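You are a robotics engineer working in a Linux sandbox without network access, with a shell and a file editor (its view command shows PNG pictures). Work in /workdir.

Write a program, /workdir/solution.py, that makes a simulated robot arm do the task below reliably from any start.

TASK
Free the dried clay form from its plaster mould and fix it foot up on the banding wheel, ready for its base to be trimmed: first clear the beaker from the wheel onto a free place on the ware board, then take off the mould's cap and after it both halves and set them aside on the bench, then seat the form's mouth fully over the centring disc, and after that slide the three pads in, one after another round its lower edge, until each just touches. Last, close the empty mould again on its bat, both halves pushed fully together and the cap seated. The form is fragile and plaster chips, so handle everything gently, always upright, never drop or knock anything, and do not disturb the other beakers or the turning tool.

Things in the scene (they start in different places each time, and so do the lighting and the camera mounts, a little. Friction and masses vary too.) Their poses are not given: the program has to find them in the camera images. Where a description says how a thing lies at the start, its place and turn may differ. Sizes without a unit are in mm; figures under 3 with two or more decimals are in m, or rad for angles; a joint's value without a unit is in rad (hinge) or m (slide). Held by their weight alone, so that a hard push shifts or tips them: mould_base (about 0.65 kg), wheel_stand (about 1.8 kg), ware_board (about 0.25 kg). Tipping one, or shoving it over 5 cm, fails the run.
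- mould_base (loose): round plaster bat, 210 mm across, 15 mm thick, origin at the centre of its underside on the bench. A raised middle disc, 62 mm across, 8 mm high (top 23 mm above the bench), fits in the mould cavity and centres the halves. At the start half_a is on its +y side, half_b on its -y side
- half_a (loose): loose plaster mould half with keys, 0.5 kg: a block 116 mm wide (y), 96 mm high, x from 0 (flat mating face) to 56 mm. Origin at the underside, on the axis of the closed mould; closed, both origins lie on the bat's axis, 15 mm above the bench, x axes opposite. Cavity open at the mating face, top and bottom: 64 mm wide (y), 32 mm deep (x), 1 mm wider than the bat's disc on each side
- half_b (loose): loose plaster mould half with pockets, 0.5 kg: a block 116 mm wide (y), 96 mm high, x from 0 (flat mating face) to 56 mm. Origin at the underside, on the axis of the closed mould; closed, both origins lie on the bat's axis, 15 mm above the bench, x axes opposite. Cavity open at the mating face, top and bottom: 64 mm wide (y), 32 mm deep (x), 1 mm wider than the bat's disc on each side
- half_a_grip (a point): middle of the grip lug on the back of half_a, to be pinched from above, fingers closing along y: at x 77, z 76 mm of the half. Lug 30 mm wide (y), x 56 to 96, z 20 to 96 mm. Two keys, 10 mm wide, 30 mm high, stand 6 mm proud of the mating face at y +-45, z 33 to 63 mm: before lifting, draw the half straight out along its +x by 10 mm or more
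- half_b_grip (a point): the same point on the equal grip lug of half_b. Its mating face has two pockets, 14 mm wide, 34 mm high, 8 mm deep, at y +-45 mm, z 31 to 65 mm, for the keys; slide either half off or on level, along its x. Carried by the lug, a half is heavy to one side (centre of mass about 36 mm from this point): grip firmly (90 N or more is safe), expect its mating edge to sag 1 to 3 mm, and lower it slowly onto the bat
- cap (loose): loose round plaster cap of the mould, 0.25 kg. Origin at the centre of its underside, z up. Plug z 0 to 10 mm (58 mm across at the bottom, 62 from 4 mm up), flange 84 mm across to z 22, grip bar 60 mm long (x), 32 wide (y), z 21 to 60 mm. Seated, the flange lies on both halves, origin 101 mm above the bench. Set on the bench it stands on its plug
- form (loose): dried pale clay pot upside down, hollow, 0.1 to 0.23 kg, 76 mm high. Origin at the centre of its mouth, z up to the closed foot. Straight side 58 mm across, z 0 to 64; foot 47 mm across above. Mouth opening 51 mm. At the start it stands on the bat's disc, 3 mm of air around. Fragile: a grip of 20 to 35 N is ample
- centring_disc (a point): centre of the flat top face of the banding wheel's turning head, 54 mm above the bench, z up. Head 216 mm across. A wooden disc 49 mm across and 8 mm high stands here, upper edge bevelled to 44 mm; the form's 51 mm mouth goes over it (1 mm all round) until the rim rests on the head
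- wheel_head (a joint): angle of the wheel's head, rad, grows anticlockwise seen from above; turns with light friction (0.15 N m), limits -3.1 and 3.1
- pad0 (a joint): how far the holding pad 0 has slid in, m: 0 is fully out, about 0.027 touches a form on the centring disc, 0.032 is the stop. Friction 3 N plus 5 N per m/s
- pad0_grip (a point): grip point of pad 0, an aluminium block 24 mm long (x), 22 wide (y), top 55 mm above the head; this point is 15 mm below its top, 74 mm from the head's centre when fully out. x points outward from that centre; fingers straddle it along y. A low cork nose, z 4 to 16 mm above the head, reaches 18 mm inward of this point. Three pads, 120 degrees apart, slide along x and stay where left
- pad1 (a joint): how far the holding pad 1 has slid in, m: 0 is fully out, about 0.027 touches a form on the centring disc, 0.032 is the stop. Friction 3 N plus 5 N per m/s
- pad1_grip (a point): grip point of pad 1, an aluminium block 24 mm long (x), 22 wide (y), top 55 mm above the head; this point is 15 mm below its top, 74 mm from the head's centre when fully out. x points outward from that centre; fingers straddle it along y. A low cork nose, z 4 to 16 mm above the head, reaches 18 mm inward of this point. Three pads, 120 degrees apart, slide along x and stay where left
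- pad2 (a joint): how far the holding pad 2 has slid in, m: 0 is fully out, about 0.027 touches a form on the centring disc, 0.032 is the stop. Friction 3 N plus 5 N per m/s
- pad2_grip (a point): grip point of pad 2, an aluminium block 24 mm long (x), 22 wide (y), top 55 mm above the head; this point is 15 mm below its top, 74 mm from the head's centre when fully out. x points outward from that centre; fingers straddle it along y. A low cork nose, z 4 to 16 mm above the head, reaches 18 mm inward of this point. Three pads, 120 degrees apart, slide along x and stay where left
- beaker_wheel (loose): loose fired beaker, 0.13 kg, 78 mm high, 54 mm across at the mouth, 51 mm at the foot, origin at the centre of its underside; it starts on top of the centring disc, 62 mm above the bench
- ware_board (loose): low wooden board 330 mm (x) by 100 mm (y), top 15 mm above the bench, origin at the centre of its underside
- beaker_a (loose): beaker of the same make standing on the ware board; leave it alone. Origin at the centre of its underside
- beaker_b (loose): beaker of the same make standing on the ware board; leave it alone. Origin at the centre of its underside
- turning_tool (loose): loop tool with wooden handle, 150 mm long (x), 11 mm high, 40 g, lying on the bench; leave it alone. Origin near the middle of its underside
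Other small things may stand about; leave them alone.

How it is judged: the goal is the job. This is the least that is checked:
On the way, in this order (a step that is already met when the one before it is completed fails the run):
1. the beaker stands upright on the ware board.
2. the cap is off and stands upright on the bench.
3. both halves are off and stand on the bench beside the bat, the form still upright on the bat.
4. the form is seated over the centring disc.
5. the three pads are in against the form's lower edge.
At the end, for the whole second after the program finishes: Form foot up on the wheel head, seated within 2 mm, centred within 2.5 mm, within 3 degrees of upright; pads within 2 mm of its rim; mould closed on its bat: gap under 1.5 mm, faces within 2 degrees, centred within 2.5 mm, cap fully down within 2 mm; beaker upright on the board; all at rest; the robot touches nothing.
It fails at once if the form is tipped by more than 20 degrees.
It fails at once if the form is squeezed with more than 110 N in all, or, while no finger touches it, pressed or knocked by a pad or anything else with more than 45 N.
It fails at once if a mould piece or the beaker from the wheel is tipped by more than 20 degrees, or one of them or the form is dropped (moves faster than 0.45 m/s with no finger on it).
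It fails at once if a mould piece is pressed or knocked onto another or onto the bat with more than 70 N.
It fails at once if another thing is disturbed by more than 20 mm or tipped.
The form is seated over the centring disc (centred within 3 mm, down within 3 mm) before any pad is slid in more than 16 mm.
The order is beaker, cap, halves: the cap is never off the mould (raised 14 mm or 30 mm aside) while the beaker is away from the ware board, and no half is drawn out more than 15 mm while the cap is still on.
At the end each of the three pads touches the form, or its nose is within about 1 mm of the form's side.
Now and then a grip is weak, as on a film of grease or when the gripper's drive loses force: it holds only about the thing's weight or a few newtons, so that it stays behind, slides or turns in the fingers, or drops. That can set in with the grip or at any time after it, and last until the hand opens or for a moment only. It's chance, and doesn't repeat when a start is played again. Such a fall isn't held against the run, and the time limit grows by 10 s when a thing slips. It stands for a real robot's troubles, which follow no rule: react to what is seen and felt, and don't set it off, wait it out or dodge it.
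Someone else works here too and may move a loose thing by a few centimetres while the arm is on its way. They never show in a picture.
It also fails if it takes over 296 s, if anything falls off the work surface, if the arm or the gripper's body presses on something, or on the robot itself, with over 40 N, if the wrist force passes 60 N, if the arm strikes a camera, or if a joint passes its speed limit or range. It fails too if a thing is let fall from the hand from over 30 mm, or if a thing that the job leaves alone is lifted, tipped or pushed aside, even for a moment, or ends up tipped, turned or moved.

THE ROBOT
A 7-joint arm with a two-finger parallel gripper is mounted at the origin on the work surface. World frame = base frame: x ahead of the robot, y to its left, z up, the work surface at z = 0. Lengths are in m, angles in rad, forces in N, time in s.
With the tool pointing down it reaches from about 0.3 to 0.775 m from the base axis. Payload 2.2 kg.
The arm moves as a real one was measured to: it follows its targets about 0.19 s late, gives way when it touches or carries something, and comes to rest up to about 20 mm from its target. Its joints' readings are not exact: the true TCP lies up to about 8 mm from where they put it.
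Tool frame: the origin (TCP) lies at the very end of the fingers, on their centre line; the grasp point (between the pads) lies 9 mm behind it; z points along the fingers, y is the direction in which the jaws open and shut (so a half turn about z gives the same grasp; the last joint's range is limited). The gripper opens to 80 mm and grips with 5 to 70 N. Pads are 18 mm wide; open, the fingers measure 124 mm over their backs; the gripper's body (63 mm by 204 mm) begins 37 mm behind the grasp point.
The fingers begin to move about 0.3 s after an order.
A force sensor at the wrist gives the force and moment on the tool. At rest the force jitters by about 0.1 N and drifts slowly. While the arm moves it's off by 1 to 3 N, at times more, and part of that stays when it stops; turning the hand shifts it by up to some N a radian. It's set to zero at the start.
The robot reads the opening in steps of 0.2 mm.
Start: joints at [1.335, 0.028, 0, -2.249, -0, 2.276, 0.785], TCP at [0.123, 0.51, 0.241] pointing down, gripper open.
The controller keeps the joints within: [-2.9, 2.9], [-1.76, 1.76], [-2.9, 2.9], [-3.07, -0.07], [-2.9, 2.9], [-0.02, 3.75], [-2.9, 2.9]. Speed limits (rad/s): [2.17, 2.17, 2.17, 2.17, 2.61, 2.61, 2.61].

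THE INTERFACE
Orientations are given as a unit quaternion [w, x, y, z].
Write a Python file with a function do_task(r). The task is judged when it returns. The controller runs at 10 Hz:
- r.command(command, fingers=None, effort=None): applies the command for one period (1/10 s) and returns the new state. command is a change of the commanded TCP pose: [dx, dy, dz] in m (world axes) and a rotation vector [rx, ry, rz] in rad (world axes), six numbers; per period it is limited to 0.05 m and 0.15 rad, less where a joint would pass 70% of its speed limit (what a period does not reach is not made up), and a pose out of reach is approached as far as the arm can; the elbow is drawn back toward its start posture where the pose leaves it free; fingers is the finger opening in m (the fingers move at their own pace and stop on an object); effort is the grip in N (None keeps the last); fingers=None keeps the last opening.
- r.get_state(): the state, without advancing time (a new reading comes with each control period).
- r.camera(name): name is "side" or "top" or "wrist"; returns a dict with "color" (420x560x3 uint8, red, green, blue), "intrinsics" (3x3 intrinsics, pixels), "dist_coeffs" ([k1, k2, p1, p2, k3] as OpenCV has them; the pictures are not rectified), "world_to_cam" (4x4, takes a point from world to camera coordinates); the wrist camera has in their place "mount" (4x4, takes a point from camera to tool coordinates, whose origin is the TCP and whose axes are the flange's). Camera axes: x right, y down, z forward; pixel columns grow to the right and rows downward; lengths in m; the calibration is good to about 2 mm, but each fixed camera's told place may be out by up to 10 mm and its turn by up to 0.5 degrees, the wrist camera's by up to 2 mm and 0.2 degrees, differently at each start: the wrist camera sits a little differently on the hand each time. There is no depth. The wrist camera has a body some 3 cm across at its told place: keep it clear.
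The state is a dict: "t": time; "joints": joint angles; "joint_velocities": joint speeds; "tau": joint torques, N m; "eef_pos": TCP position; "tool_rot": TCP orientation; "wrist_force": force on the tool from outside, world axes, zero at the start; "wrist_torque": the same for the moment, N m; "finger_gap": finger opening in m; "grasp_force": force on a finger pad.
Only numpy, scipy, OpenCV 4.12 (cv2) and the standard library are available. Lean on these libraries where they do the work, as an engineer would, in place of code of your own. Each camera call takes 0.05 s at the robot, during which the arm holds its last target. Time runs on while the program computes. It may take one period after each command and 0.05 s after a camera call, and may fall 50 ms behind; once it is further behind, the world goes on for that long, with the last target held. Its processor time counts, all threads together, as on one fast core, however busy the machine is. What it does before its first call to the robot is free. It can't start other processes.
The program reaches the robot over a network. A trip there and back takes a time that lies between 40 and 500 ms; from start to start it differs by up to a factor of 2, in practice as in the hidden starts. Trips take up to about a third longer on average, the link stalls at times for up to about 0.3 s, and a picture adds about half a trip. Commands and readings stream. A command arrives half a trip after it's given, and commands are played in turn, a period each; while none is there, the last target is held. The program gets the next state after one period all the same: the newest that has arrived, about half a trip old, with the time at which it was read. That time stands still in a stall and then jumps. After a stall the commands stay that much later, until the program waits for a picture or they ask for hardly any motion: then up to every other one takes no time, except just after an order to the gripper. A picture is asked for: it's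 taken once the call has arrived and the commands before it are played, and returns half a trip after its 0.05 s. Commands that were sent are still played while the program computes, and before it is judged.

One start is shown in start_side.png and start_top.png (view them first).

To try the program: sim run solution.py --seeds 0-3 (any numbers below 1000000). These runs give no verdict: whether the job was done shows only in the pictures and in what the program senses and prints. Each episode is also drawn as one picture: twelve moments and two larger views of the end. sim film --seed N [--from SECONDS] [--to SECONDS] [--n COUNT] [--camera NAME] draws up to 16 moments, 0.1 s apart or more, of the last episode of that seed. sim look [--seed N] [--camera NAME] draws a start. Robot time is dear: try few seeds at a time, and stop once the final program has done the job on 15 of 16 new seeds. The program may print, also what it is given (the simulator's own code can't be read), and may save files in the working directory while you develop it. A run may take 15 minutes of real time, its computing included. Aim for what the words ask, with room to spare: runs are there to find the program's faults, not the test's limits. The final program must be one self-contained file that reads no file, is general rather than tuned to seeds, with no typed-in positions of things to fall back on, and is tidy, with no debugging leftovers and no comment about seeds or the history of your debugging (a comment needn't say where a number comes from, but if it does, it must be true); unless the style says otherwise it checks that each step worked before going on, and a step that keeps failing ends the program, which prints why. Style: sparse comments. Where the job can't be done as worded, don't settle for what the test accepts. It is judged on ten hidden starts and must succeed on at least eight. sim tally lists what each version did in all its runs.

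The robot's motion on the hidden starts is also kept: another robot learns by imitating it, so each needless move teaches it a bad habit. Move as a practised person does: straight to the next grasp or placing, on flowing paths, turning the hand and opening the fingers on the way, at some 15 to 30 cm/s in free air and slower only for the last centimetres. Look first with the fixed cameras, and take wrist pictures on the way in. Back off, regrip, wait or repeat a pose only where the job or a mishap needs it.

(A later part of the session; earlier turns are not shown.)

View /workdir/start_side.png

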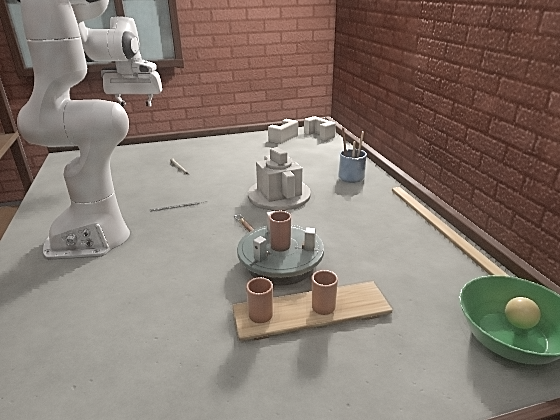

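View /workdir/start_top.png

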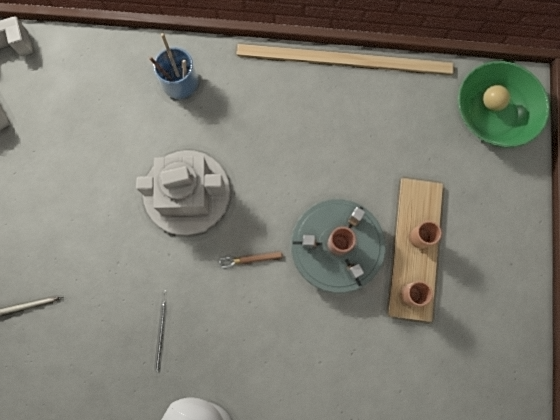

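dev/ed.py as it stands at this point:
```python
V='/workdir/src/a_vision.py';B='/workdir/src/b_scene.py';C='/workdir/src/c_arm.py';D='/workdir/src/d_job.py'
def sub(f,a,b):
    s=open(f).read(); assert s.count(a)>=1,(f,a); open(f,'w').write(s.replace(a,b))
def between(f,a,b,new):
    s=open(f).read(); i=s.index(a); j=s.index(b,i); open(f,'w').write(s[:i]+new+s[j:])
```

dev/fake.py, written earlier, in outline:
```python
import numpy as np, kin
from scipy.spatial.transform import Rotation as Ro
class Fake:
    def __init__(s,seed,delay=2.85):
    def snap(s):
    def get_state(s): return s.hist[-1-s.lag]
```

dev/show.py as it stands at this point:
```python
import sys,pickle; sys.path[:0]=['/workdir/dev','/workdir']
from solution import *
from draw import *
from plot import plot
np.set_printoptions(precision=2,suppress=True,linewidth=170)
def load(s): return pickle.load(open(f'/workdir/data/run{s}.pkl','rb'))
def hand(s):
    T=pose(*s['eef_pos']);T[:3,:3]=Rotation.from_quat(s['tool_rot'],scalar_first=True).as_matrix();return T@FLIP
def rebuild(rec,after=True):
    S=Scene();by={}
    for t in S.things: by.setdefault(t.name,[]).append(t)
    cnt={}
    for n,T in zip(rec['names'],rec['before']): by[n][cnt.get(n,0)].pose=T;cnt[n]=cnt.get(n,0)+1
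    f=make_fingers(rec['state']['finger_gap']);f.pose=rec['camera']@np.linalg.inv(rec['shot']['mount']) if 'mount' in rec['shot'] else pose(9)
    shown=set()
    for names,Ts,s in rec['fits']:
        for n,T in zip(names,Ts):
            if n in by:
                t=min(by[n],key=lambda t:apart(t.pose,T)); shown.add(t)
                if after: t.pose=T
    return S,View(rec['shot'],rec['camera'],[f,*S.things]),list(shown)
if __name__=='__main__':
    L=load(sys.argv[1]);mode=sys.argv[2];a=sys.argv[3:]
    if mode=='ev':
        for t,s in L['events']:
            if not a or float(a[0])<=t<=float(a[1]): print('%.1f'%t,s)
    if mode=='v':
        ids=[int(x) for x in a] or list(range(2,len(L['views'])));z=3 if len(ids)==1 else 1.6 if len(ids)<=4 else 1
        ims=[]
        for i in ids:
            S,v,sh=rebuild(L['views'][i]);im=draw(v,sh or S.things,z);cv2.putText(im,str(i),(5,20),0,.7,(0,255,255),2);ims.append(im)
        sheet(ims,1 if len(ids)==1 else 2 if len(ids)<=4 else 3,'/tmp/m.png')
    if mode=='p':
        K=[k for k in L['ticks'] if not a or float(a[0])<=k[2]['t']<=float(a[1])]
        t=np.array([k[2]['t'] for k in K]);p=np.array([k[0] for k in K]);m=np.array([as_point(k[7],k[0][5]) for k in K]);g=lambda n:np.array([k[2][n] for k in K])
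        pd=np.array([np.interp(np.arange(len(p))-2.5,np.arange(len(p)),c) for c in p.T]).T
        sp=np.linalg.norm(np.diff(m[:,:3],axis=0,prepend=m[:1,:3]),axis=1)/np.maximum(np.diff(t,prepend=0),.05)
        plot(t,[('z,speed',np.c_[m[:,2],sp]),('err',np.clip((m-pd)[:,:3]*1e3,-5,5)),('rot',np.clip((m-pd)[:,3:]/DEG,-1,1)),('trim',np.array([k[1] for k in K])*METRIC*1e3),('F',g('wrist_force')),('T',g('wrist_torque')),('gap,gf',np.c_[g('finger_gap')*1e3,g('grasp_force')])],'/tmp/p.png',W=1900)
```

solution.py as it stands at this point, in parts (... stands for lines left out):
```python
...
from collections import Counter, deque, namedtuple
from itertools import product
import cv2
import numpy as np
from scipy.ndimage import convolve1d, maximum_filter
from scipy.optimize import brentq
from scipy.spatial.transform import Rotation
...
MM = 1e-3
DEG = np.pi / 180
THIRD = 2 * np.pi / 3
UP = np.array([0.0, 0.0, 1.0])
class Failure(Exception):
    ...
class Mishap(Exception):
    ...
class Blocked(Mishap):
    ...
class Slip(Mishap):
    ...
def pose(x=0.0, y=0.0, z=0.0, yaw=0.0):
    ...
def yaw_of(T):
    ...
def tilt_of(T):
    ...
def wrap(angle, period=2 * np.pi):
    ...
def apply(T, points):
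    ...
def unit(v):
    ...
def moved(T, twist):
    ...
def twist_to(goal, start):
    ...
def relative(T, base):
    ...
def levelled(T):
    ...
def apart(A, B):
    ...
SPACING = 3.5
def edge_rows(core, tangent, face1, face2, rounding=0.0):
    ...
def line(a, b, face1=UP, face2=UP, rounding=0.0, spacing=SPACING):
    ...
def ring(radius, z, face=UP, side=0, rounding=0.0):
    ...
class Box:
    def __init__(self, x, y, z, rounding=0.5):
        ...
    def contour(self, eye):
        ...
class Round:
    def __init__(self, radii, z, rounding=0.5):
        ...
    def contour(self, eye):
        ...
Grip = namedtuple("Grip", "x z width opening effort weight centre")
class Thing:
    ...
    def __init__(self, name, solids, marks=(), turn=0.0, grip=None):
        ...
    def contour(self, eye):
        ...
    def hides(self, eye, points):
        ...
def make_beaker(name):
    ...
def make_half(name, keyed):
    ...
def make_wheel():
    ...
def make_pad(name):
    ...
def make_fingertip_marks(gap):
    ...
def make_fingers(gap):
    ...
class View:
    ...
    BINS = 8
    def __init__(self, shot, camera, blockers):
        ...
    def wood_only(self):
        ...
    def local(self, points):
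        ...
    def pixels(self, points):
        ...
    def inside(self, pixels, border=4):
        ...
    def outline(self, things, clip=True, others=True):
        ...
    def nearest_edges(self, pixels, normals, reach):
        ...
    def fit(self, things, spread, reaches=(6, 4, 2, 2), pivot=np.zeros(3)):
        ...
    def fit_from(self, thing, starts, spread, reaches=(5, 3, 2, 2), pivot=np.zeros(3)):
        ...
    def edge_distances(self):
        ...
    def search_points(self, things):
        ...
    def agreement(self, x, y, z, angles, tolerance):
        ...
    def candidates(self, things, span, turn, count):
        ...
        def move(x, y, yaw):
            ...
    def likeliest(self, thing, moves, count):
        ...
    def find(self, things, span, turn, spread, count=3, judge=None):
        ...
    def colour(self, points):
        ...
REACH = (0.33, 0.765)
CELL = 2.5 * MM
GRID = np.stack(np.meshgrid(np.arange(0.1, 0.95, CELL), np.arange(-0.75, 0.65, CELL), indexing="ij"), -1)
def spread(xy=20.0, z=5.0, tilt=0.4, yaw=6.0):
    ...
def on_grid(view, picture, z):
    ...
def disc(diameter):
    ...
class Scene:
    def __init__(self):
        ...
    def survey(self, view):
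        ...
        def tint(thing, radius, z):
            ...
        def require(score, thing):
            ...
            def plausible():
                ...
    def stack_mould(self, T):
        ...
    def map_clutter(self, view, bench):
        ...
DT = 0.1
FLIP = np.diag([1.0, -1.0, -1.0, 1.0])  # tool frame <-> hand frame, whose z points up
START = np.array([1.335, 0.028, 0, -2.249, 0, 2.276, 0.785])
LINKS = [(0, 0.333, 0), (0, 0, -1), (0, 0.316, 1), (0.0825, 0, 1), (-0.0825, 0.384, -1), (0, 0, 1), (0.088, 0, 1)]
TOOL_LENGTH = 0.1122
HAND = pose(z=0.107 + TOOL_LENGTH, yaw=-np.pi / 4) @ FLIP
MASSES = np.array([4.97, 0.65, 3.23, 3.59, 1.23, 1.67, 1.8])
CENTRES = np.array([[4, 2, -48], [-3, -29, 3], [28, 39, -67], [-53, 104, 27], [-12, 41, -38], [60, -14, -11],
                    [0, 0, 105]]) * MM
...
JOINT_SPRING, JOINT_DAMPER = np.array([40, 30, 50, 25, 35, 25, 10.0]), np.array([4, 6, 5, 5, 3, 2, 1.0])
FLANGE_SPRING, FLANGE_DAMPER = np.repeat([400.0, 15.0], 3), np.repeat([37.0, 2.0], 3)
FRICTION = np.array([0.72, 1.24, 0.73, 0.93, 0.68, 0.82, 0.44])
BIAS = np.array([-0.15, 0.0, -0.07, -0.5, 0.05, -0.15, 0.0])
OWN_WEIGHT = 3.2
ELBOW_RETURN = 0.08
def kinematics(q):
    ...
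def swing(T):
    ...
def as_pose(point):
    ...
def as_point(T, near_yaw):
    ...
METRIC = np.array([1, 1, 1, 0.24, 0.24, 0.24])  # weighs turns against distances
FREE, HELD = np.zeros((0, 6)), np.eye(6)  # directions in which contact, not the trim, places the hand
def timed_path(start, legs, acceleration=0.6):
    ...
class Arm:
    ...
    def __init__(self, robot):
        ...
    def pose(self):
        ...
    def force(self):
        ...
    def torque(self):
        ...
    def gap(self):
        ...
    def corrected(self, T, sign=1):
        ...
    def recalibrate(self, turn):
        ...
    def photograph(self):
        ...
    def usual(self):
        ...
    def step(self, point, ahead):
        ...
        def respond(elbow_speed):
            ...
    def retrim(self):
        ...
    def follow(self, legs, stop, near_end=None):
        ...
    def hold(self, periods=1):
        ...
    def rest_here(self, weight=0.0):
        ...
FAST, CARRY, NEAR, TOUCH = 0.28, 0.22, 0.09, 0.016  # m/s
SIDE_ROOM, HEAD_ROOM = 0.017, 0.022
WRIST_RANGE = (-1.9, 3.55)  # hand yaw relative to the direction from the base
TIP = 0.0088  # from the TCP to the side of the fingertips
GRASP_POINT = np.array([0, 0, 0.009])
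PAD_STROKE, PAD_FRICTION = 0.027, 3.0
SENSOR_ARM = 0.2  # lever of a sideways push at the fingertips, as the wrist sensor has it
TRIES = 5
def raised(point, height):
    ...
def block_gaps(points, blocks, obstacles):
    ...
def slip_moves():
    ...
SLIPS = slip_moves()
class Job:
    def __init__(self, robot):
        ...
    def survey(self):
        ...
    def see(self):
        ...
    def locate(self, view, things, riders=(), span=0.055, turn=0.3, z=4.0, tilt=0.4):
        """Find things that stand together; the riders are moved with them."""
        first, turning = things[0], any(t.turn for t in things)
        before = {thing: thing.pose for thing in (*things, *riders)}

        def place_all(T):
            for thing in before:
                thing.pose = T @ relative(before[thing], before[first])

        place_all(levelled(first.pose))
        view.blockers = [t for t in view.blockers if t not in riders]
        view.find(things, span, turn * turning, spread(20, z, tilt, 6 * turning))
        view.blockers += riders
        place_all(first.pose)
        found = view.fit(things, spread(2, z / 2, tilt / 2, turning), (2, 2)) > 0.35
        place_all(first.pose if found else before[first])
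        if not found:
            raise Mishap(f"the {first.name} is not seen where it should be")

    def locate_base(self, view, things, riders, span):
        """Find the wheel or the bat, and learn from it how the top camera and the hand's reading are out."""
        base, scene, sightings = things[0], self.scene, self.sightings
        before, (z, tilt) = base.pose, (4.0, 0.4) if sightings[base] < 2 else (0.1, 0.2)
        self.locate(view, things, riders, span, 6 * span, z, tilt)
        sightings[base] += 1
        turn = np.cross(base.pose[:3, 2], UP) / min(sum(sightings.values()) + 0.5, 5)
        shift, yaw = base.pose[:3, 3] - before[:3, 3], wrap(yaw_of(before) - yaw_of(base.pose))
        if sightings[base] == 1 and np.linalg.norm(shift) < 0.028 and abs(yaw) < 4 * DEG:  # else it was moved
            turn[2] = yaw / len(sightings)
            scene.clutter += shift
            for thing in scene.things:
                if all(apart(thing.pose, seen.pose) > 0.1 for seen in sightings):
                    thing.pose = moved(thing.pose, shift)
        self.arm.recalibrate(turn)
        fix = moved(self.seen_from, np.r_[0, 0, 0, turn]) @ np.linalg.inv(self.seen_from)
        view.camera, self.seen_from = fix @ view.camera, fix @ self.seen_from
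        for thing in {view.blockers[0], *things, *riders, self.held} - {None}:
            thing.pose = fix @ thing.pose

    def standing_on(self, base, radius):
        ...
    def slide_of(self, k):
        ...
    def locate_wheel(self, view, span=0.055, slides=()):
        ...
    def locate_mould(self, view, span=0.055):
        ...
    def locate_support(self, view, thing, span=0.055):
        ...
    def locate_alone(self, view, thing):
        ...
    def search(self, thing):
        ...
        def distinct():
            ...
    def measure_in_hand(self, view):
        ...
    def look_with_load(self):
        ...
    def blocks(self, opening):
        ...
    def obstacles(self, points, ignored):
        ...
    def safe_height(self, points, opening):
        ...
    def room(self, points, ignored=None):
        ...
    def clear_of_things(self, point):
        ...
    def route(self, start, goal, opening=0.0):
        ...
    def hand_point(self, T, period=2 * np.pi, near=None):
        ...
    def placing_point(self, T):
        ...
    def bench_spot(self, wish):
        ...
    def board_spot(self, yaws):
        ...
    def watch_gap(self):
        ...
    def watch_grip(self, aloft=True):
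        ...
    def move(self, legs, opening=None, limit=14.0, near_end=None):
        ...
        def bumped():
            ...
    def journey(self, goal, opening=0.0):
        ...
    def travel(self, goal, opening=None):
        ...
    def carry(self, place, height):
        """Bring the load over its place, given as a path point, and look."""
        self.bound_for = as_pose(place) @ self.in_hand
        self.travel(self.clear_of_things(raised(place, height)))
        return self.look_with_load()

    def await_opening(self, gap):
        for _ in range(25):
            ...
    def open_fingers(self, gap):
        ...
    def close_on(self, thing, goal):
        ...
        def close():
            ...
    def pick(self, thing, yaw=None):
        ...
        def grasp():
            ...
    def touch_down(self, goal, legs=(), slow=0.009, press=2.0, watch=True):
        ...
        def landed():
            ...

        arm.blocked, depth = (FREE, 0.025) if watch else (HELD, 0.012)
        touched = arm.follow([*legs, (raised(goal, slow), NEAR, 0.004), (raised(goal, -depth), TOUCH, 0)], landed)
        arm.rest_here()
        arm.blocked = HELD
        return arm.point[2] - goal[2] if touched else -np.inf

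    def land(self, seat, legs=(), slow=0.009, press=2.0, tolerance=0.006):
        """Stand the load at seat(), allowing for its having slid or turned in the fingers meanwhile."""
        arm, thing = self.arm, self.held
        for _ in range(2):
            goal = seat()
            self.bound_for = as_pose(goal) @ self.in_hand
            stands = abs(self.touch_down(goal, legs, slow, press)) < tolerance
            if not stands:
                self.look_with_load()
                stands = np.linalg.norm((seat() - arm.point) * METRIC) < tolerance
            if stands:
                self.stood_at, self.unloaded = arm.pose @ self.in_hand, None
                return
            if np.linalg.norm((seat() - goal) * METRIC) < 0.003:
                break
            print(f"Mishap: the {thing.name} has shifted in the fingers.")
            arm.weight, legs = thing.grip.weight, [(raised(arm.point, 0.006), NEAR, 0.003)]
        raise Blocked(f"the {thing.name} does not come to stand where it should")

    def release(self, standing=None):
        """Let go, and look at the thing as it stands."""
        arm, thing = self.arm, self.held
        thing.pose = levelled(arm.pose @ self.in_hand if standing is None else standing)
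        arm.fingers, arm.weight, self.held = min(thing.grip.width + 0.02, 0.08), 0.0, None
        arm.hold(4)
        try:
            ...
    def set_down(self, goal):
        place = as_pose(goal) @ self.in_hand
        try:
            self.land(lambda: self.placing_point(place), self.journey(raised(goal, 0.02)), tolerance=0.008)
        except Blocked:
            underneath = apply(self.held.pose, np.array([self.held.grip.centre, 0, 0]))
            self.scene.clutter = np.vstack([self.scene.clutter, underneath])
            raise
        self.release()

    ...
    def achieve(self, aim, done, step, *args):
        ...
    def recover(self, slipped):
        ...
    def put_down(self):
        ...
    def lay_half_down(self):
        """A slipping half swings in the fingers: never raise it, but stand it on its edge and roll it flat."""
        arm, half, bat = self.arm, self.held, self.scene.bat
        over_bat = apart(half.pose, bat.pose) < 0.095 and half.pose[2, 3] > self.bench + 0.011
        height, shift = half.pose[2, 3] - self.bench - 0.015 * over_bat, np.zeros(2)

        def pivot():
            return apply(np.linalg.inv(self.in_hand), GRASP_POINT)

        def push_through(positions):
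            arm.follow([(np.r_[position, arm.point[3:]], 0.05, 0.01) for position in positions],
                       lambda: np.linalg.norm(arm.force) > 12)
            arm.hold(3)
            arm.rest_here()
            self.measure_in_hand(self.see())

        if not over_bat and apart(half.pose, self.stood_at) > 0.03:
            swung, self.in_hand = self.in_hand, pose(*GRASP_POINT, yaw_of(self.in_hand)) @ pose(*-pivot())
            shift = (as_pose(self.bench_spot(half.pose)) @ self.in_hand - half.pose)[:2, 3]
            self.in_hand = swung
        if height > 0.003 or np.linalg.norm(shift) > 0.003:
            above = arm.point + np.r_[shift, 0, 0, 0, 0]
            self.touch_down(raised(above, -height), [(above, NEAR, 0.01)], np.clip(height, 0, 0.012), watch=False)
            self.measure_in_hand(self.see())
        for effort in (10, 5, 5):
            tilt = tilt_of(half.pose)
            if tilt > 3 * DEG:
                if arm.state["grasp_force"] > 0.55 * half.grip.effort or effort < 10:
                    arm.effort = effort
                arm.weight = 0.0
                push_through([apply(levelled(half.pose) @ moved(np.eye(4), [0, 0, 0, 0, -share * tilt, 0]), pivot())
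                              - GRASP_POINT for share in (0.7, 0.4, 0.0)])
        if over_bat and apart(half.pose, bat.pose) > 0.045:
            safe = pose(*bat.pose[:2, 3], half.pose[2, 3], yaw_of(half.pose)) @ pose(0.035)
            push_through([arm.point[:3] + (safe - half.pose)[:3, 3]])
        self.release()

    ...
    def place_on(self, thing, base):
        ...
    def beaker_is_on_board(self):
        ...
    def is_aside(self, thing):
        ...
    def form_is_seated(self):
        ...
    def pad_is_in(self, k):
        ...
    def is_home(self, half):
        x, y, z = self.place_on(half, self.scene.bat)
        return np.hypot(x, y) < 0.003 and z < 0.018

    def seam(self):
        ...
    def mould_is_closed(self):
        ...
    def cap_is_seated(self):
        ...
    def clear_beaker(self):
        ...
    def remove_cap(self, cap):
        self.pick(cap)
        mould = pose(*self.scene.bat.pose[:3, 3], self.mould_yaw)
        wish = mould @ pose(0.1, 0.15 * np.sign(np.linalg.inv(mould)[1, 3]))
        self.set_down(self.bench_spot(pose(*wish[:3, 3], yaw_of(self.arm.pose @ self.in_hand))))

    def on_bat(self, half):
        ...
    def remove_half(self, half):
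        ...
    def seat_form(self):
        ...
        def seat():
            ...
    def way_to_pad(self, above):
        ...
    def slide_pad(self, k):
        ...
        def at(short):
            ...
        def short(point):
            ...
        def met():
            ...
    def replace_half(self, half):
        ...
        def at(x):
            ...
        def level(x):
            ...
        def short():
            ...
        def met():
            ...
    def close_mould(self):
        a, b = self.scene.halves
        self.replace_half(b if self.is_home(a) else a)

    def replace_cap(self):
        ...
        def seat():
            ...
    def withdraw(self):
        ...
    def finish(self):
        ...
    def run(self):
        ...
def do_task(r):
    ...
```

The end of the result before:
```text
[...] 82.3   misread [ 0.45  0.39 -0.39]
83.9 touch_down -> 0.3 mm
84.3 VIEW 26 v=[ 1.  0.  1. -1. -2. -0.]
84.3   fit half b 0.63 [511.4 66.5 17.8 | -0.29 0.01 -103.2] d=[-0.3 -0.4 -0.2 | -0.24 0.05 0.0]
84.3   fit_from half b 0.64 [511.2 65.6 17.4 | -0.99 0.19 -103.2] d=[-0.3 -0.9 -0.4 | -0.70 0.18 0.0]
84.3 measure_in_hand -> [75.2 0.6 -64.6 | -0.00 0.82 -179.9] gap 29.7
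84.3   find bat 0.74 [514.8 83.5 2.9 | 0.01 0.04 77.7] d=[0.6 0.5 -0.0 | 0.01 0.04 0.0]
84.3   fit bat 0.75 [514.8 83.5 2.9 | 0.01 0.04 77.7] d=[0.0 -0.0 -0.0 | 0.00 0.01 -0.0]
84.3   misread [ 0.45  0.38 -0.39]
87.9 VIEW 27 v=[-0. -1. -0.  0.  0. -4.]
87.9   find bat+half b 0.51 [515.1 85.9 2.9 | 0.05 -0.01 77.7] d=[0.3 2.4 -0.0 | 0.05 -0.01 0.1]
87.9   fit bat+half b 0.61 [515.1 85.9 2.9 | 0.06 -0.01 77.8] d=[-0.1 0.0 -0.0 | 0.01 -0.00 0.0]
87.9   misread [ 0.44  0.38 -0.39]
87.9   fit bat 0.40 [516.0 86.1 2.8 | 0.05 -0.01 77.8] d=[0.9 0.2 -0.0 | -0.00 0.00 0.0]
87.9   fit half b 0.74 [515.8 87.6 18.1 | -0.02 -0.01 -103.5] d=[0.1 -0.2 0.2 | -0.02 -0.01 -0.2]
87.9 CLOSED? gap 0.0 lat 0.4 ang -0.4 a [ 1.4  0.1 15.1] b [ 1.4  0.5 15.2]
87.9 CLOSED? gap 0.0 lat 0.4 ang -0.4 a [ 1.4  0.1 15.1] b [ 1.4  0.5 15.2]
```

```bash
cd /workdir && cat > /tmp/t14.py <<'E'
import sys; sys.path.insert(0,'/workdir/dev')
from show import *
ims=[]
for a in sys.argv[1:]:
    s,i=map(int,a.split(':')); L=load(s); S,v,sh=rebuild(L['views'][i]); im=draw(v,sh if i else [],1.15) if i else cv2.resize(v.image[:,:,::-1],None,fx=1.15,fy=1.15); cv2.putText(im,a,(5,20),0,.7,(0,255,255),2); ims.append(im)
sheet(ims,3,'/tmp/m.png')
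E
python3 dev/show.py 100 ev | grep -E "VIEW|pick" | cut -c1-70 | sed -n 8,34p | tr '\n' ';'; python3 /tmp/t14.py 100:0 100:8 100:15 101:0 101:13 101:22 100:23 100:25 100:27; python3 dev/show.py 100 ev 60 64;  python3 dev/show.py 101 ev 74 78
```

View /tmp/m.png

```text
17.5 pick -> [0.2 0.0 -33.1 | 0.00 0.00 0.0] gap 31.7;21.5 VIEW 6 v=[  0.  -1.  -1.   3.   3. -16.];23.6 VIEW 7 v=[2. 0. 0. 1. 0. 0.];25.4 pick -> [-75.7 0.0 -66.3 | 0.00 0.00 0.0] gap 29.7;28.2 VIEW 8 v=[-1. -3. -1. -3.  6. -6.];30.8 VIEW 9 v=[ 0. -0. -0. -0. -0.  5.];32.6 pick -> [75.5 0.0 -65.0 | 0.00 0.00 -180.0] gap 29.7;35.6 VIEW 10 v=[-0.  1. -0. -0.  1.  1.];38.0 VIEW 11 v=[ 2.  1.  2.  0. -0. -3.];39.7 pick -> [0.2 0.0 -41.6 | 0.00 0.00 0.0] gap 58.2;43.0 VIEW 12 v=[ 4.  6.  0.  8. -1.  4.];44.6 VIEW 13 v=[ 0.  0.  0. -1. -3. -8.];46.8 VIEW 14 v=[-0. -2.  1.  0. -2. -3.];62.1 VIEW 15 v=[ 1.  1.  1. -0.  8. -7.];63.8 pick -> [-75.8 0.0 -66.6 | 0.00 0.00 0.0] gap 29.7;65.7 VIEW 16 v=[ 2. -1.  2.  3. -7.  2.];67.5 VIEW 17 v=[ 0.  0.  0.  1. -2. -0.];70.0 VIEW 18 v=[ 1. -1.  0.  1. -2. -4.];72.6 VIEW 19 v=[ 0.  1. -1.  0. -1.  7.];74.3 pick -> [75.3 0.0 -65.7 | 0.00 0.00 -180.0] gap 29.7;75.1 VIEW 20 v=[ 0.  0.  6. -0. -6.  2.];75.9 VIEW 21 v=[-5.  2. -3.  2.  8. -1.];77.4 VIEW 22 v=[-1.  1. -0.  1.  2. -1.];79.1 pick -> [75.1 0.0 -64.5 | 0.00 0.00 -180.0] gap 29.7;81.0 VIEW 23 v=[-1. -1. -0. -1.  4. -6.];81.3 VIEW 24 v=[ 1.  0.  0.  1. -1. -0.];81.3 pick -> [75.9 0.3 -64.3 | 0.01 0.40 -179.9] gap 29.7;62.1 VIEW 15 v=[ 1.  1.  1. -0.  8. -7.]
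62.1   find half a 0.60 [554.0 207.0 4.8 | -0.27 -0.15 76.9] d=[0.1 -1.2 -3.9 | -0.27 -0.16 -0.7]
62.1   fit half a 0.59 [554.0 206.9 4.7 | -0.27 -0.18 76.9] d=[0.0 -0.1 -0.1 | 0.01 -0.02 0.0]
63.8 pick -> [-75.8 0.0 -66.6 | 0.00 0.00 0.0] gap 29.7
76.0 VIEW 22 v=[ 2.  3.  1.  5. -2.  8.]
76.0   find half b 0.72 [571.9 -0.7 3.4 | 0.08 0.07 -87.5] d=[-0.7 0.9 -2.7 | 0.08 0.07 -0.2]
76.0   fit half b 0.73 [571.9 -0.7 3.3 | 0.10 0.09 -87.5] d=[-0.0 -0.0 -0.1 | 0.01 0.02 -0.0]
77.7 pick -> [75.1 0.0 -67.4 | 0.00 0.00 -180.0] gap 29.7
```

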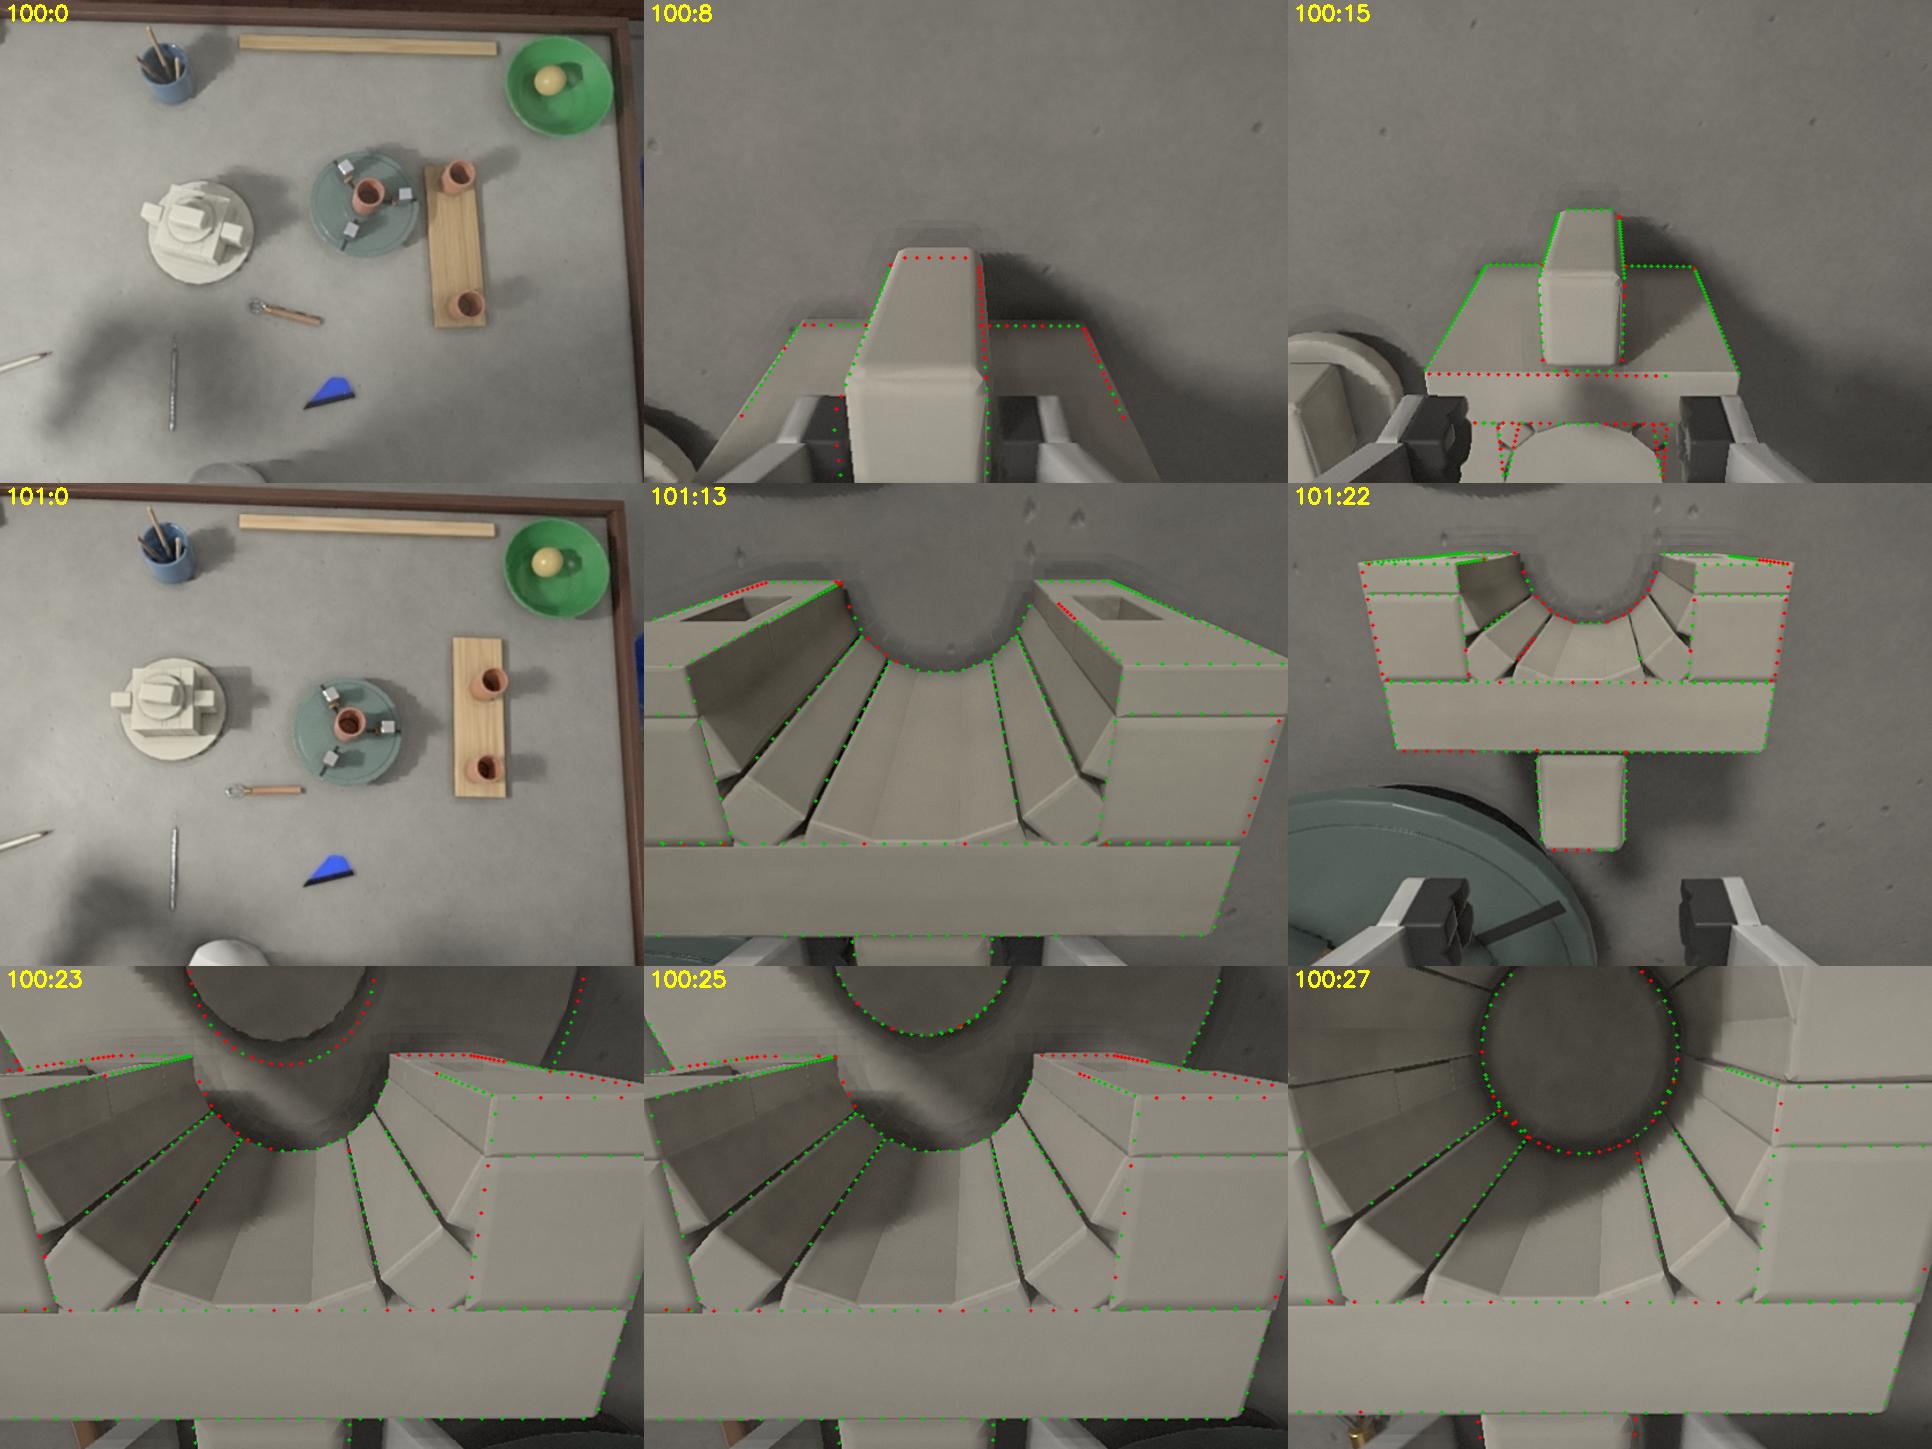

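```bash
cd /workdir && python3 - <<'E'
import sys; sys.path.insert(0,'dev')
from ed import *
between(D,"        place_all(levelled(first.pose))","    def locate_base(",'''        best = 0.35, before[first]
        for reach in (span, 0.008):
            place_all(levelled(before[first]))
            view.blockers = [t for t in view.blockers if t not in riders]
            view.find(things, reach, turn * turning * min(reach / span, 1), spread(20, z, tilt, 6 * turning))
            view.blockers += riders
            place_all(first.pose)
            score = view.fit(things, spread(2, z / 2, tilt / 2, turning), (2, 2))
            if score > best[0]:
                best = score, first.pose
            if score > 0.55:
                break
        place_all(best[1])
        if best[1] is before[first]:
            raise Mishap(f"the {first.name} is not seen where it should be")

''')
sub(D,'''                self.look_with_load()
                stands =''','''                self.look_with_load()
                if thing in self.scene.halves and tilt_of(thing.pose) > 2 * DEG:
                    raise Slip(f"the {thing.name} has turned in the fingers")
                stands =''')
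sub(D,'''        place = as_pose(goal) @ self.in_hand
        try:
            self.land(lambda: self.placing_point(place), self.journey(raised(goal, 0.02)), tolerance=0.008)
''','''        place = as_pose(goal) @ self.in_hand
        try:
            self.land(lambda: self.placing_point(place), self.journey(raised(goal, 0.02)), tolerance=0.008)
''')
between(D,"    def land(","        raise Blocked(",'''    def land(self, seat, legs=(), slow=0.009, press=2.0, tolerance=0.006):
        """Stand the load at seat(), allowing for its having slid or turned in the fingers meanwhile."""
        arm, thing = self.arm, self.held
        swings = thing in self.scene.halves
        for _ in range(2):
            goal = seat()
            self.bound_for = as_pose(goal) @ self.in_hand
            stands = abs(self.touch_down(goal, legs, slow, press)) < (0.003 if swings else tolerance)
            if not stands:
                self.look_with_load()
                if swings and tilt_of(thing.pose) > 2 * DEG:
                    raise Slip(f"the {thing.name} has turned in the fingers")
                stands = np.linalg.norm((seat() - arm.point) * METRIC) < tolerance
            if stands:
                self.stood_at, self.unloaded = arm.pose @ self.in_hand, None
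                return
            if np.linalg.norm((seat() - goal) * METRIC) < 0.003:
                break
            print(f"Mishap: the {thing.name} has shifted in the fingers.")
            arm.weight, legs = thing.grip.weight, [(raised(arm.point, 0.006), NEAR, 0.003)]
''')
sub(D,"            if tilt > 3 * DEG:\n                if arm.state","            if tilt > 2 * DEG:\n                if arm.state")
sub(D,"if not over_bat and apart(half.pose, self.stood_at) > 0.03:","if not over_bat and min(apart(half.pose, T) for T in (self.stood_at, self.bound_for)) > 0.03:")
sub(D,"return np.hypot(x, y) < 0.003 and z < 0.018","return np.hypot(x, y) < 0.0035 and z < 0.018")
sub(D,'''        self.replace_half(b if self.is_home(a) else a)
''','''        a_stands_out = relative(self.scene.bat.pose, a.pose)[0, 3] < -0.002 and self.is_home(b)
        self.replace_half(b if self.is_home(a) and not a_stands_out else a)
''')
sub(D,"mould @ pose(0.1, 0.15 * np.sign","mould @ pose(0.13, 0.145 * np.sign")
E
cat src/a_vision.py src/b_scene.py src/c_arm.py src/d_job.py > solution.py; python3 dev/plan.py | cut -c1-32,70-105,140-200
cat > /tmp/t15.py <<'E'
import sys,time; sys.path.insert(0,'/workdir/dev')
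from show import *
from fake import Fake
for s,i in ((100,23),(21,23)):
    rec=load(s)['views'][i]; S,v,sh=rebuild(rec); j=Job(Fake(0)); j.scene=S; S.bat.pose=rec['before'][rec['names'].index('bat')]
    j.locate(v,[S.bat],[S.halves[0]],.055,.33,.1,.2); print(S.bat.pose[:3,3]*1e3,v.fit([S.bat],spread(2,.1,.1,0),(2,2)))
E
python3 /tmp/t15.py
```

```text
 0 bw334 cap d194 r487 top135 2. c0.01 | lf b d162 r624 top 25 2.1s  c0.01 | lf b d162 r530 top 37 1.8s c0.01
 1 bw457 cap d215 r479 top135 2. c0.01 | lf b d126 r636 top 25 1.7s  c0.01 | lf b d126 r611 top 37 1.6s c0.01
 2 bw322 cap d195 r467 top135 2. c0.01 | lf b d286 r451 top 32 2.6s  c0.01 | lf b d286 r489 top 42 2.3s c0.01
 3 bw348 cap d201 r415 top135 2. c0.01 | lf b d186 r643 top 32 2.3s  c0.01 | lf b d186 r491 top 42 2.0s c0.01
 4 bw319 cap d194 r475 top135 2. c0.01 | lf b d225 r332 top 32 2.5s  c0.01 | lf b d225 r504 top 42 2.1s c0.01
 5 bw322 cap d193 r498 top135 2. c0.01 | lf b d173 r637 top 32 2.2s  c0.01 | lf b d173 r530 top 42 1.9s c0.01
 6 bw363 cap d203 r468 top135 2. c0.01 | lf b d136 r542 top 25 1.8s  c0.01 | lf b d136 r534 top 37 1.6s c0.01
 7 bw459 cap d194 r525 top135 2. c0.01 | lf b d148 r517 top 32 2.0s  c0.01 | lf b d148 r538 top 42 1.7s c0.01
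 8 bw296 cap d210 r387 top135 2. c0.01 | lf b d174 r681 top 32 2.2s  c0.01 | lf b d174 r519 top 43 1.9s c0.01
 9 bw297 cap d212 r468 top135 2. c0.01 | lf b d150 r684 top 25 1.9s  c0.01 | lf b d150 r593 top 37 1.7s c0.01
10 bw266 cap d194 r537 top135 2. c0.01 | lf b d198 r409 top 44 2.7s  c0.01 | lf b d198 r585 top 43 2.2s c0.01
11 bw328 cap d194 r419 top135 2. c0.01 | lf b d195 r627 top 32 2.4s  c0.01 | lf b d195 r449 top 43 2.0s c0.01
12 bw386 cap d194 r557 top135 2. c0.01 | lf b d136 r536 top 25 1.8s  c0.01 | lf b d136 r563 top 37 1.6s c0.01
13 bw311 cap d193 r531 top135 2. c0.01 | lf b d166 r679 top 25 2.1s  c0.01 | lf b d166 r579 top 37 1.8s c0.01
14 bw321 cap d214 r465 top135 2. c0.01 | lf b d145 r668 top 25 1.9s  c0.01 | lf b d145 r595 top 37 1.7s c0.01
15 bw319 cap d196 r561 top135 2. c0.01 | lf b d170 r469 top 32 2.2s  c0.01 | lf b d170 r593 top 42 1.9s c0.01
16 bw343 cap d196 r436 top135 2. c0.01 | lf b d176 r646 top 25 2.2s  c0.01 | lf b d176 r502 top 38 1.9s c0.01
17 bw251 cap d196 r423 top135 2. c0.01 | lf b d190 r701 top 44 2.5s  c0.01 | lf b d190 r519 top 54 2.0s c0.01
18 bw369 cap d194 r531 top135 2. c0.01 | lf b d134 r562 top 32 1.9s  c0.01 | lf b d134 r554 top 42 1.8s c0.01
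19 bw357 cap d193 r512 top135 2. c0.01 | lf b d130 r516 top 25 1.8s  c0.01 | lf b d130 r550 top 37 1.6s c0.01
20 bw281 cap d201 r483 top135 2. c0.01 | lf b d203 r400 top 32 2.7s  c0.01 | lf b d203 r588 top 43 2.3s c0.01
21 bw300 cap d195 r579 top135 2. c0.01 | lf b d164 r689 top 32 2.1s  c0.01 | lf b d164 r609 top 42 1.8s c0.01
22 bw324 cap d201 r446 top135 2. c0.01 | lf b d160 r677 top 32 2.1s  c0.01 | lf b d160 r553 top 42 1.8s c0.01
23 bw378 cap d194 r563 top135 2. c0.01 | lf b d168 r706 top 25 2.1s  c0.01 | lf b d168 r599 top 37 1.8s c0.01
Traceback (most recent call last):
  File "/tmp/t15.py", line 6, in <module>
    j.locate(v,[S.bat],[S.halves[0]],.055,.33,.1,.2); print(S.bat.pose[:3,3]*1e3,v.fit([S.bat],spread(2,.1,.1,0),(2,2)))
    ~~~~~~~~^^^^^^^^^^^^^^^^^^^^^^^^^^^^^^^^^^^^^^^^
  File "/workdir/solution.py", line 879, in locate
    raise Mishap(f"the {first.name} is not seen where it should be")
solution.Mishap: the bat is not seen where it should be
```

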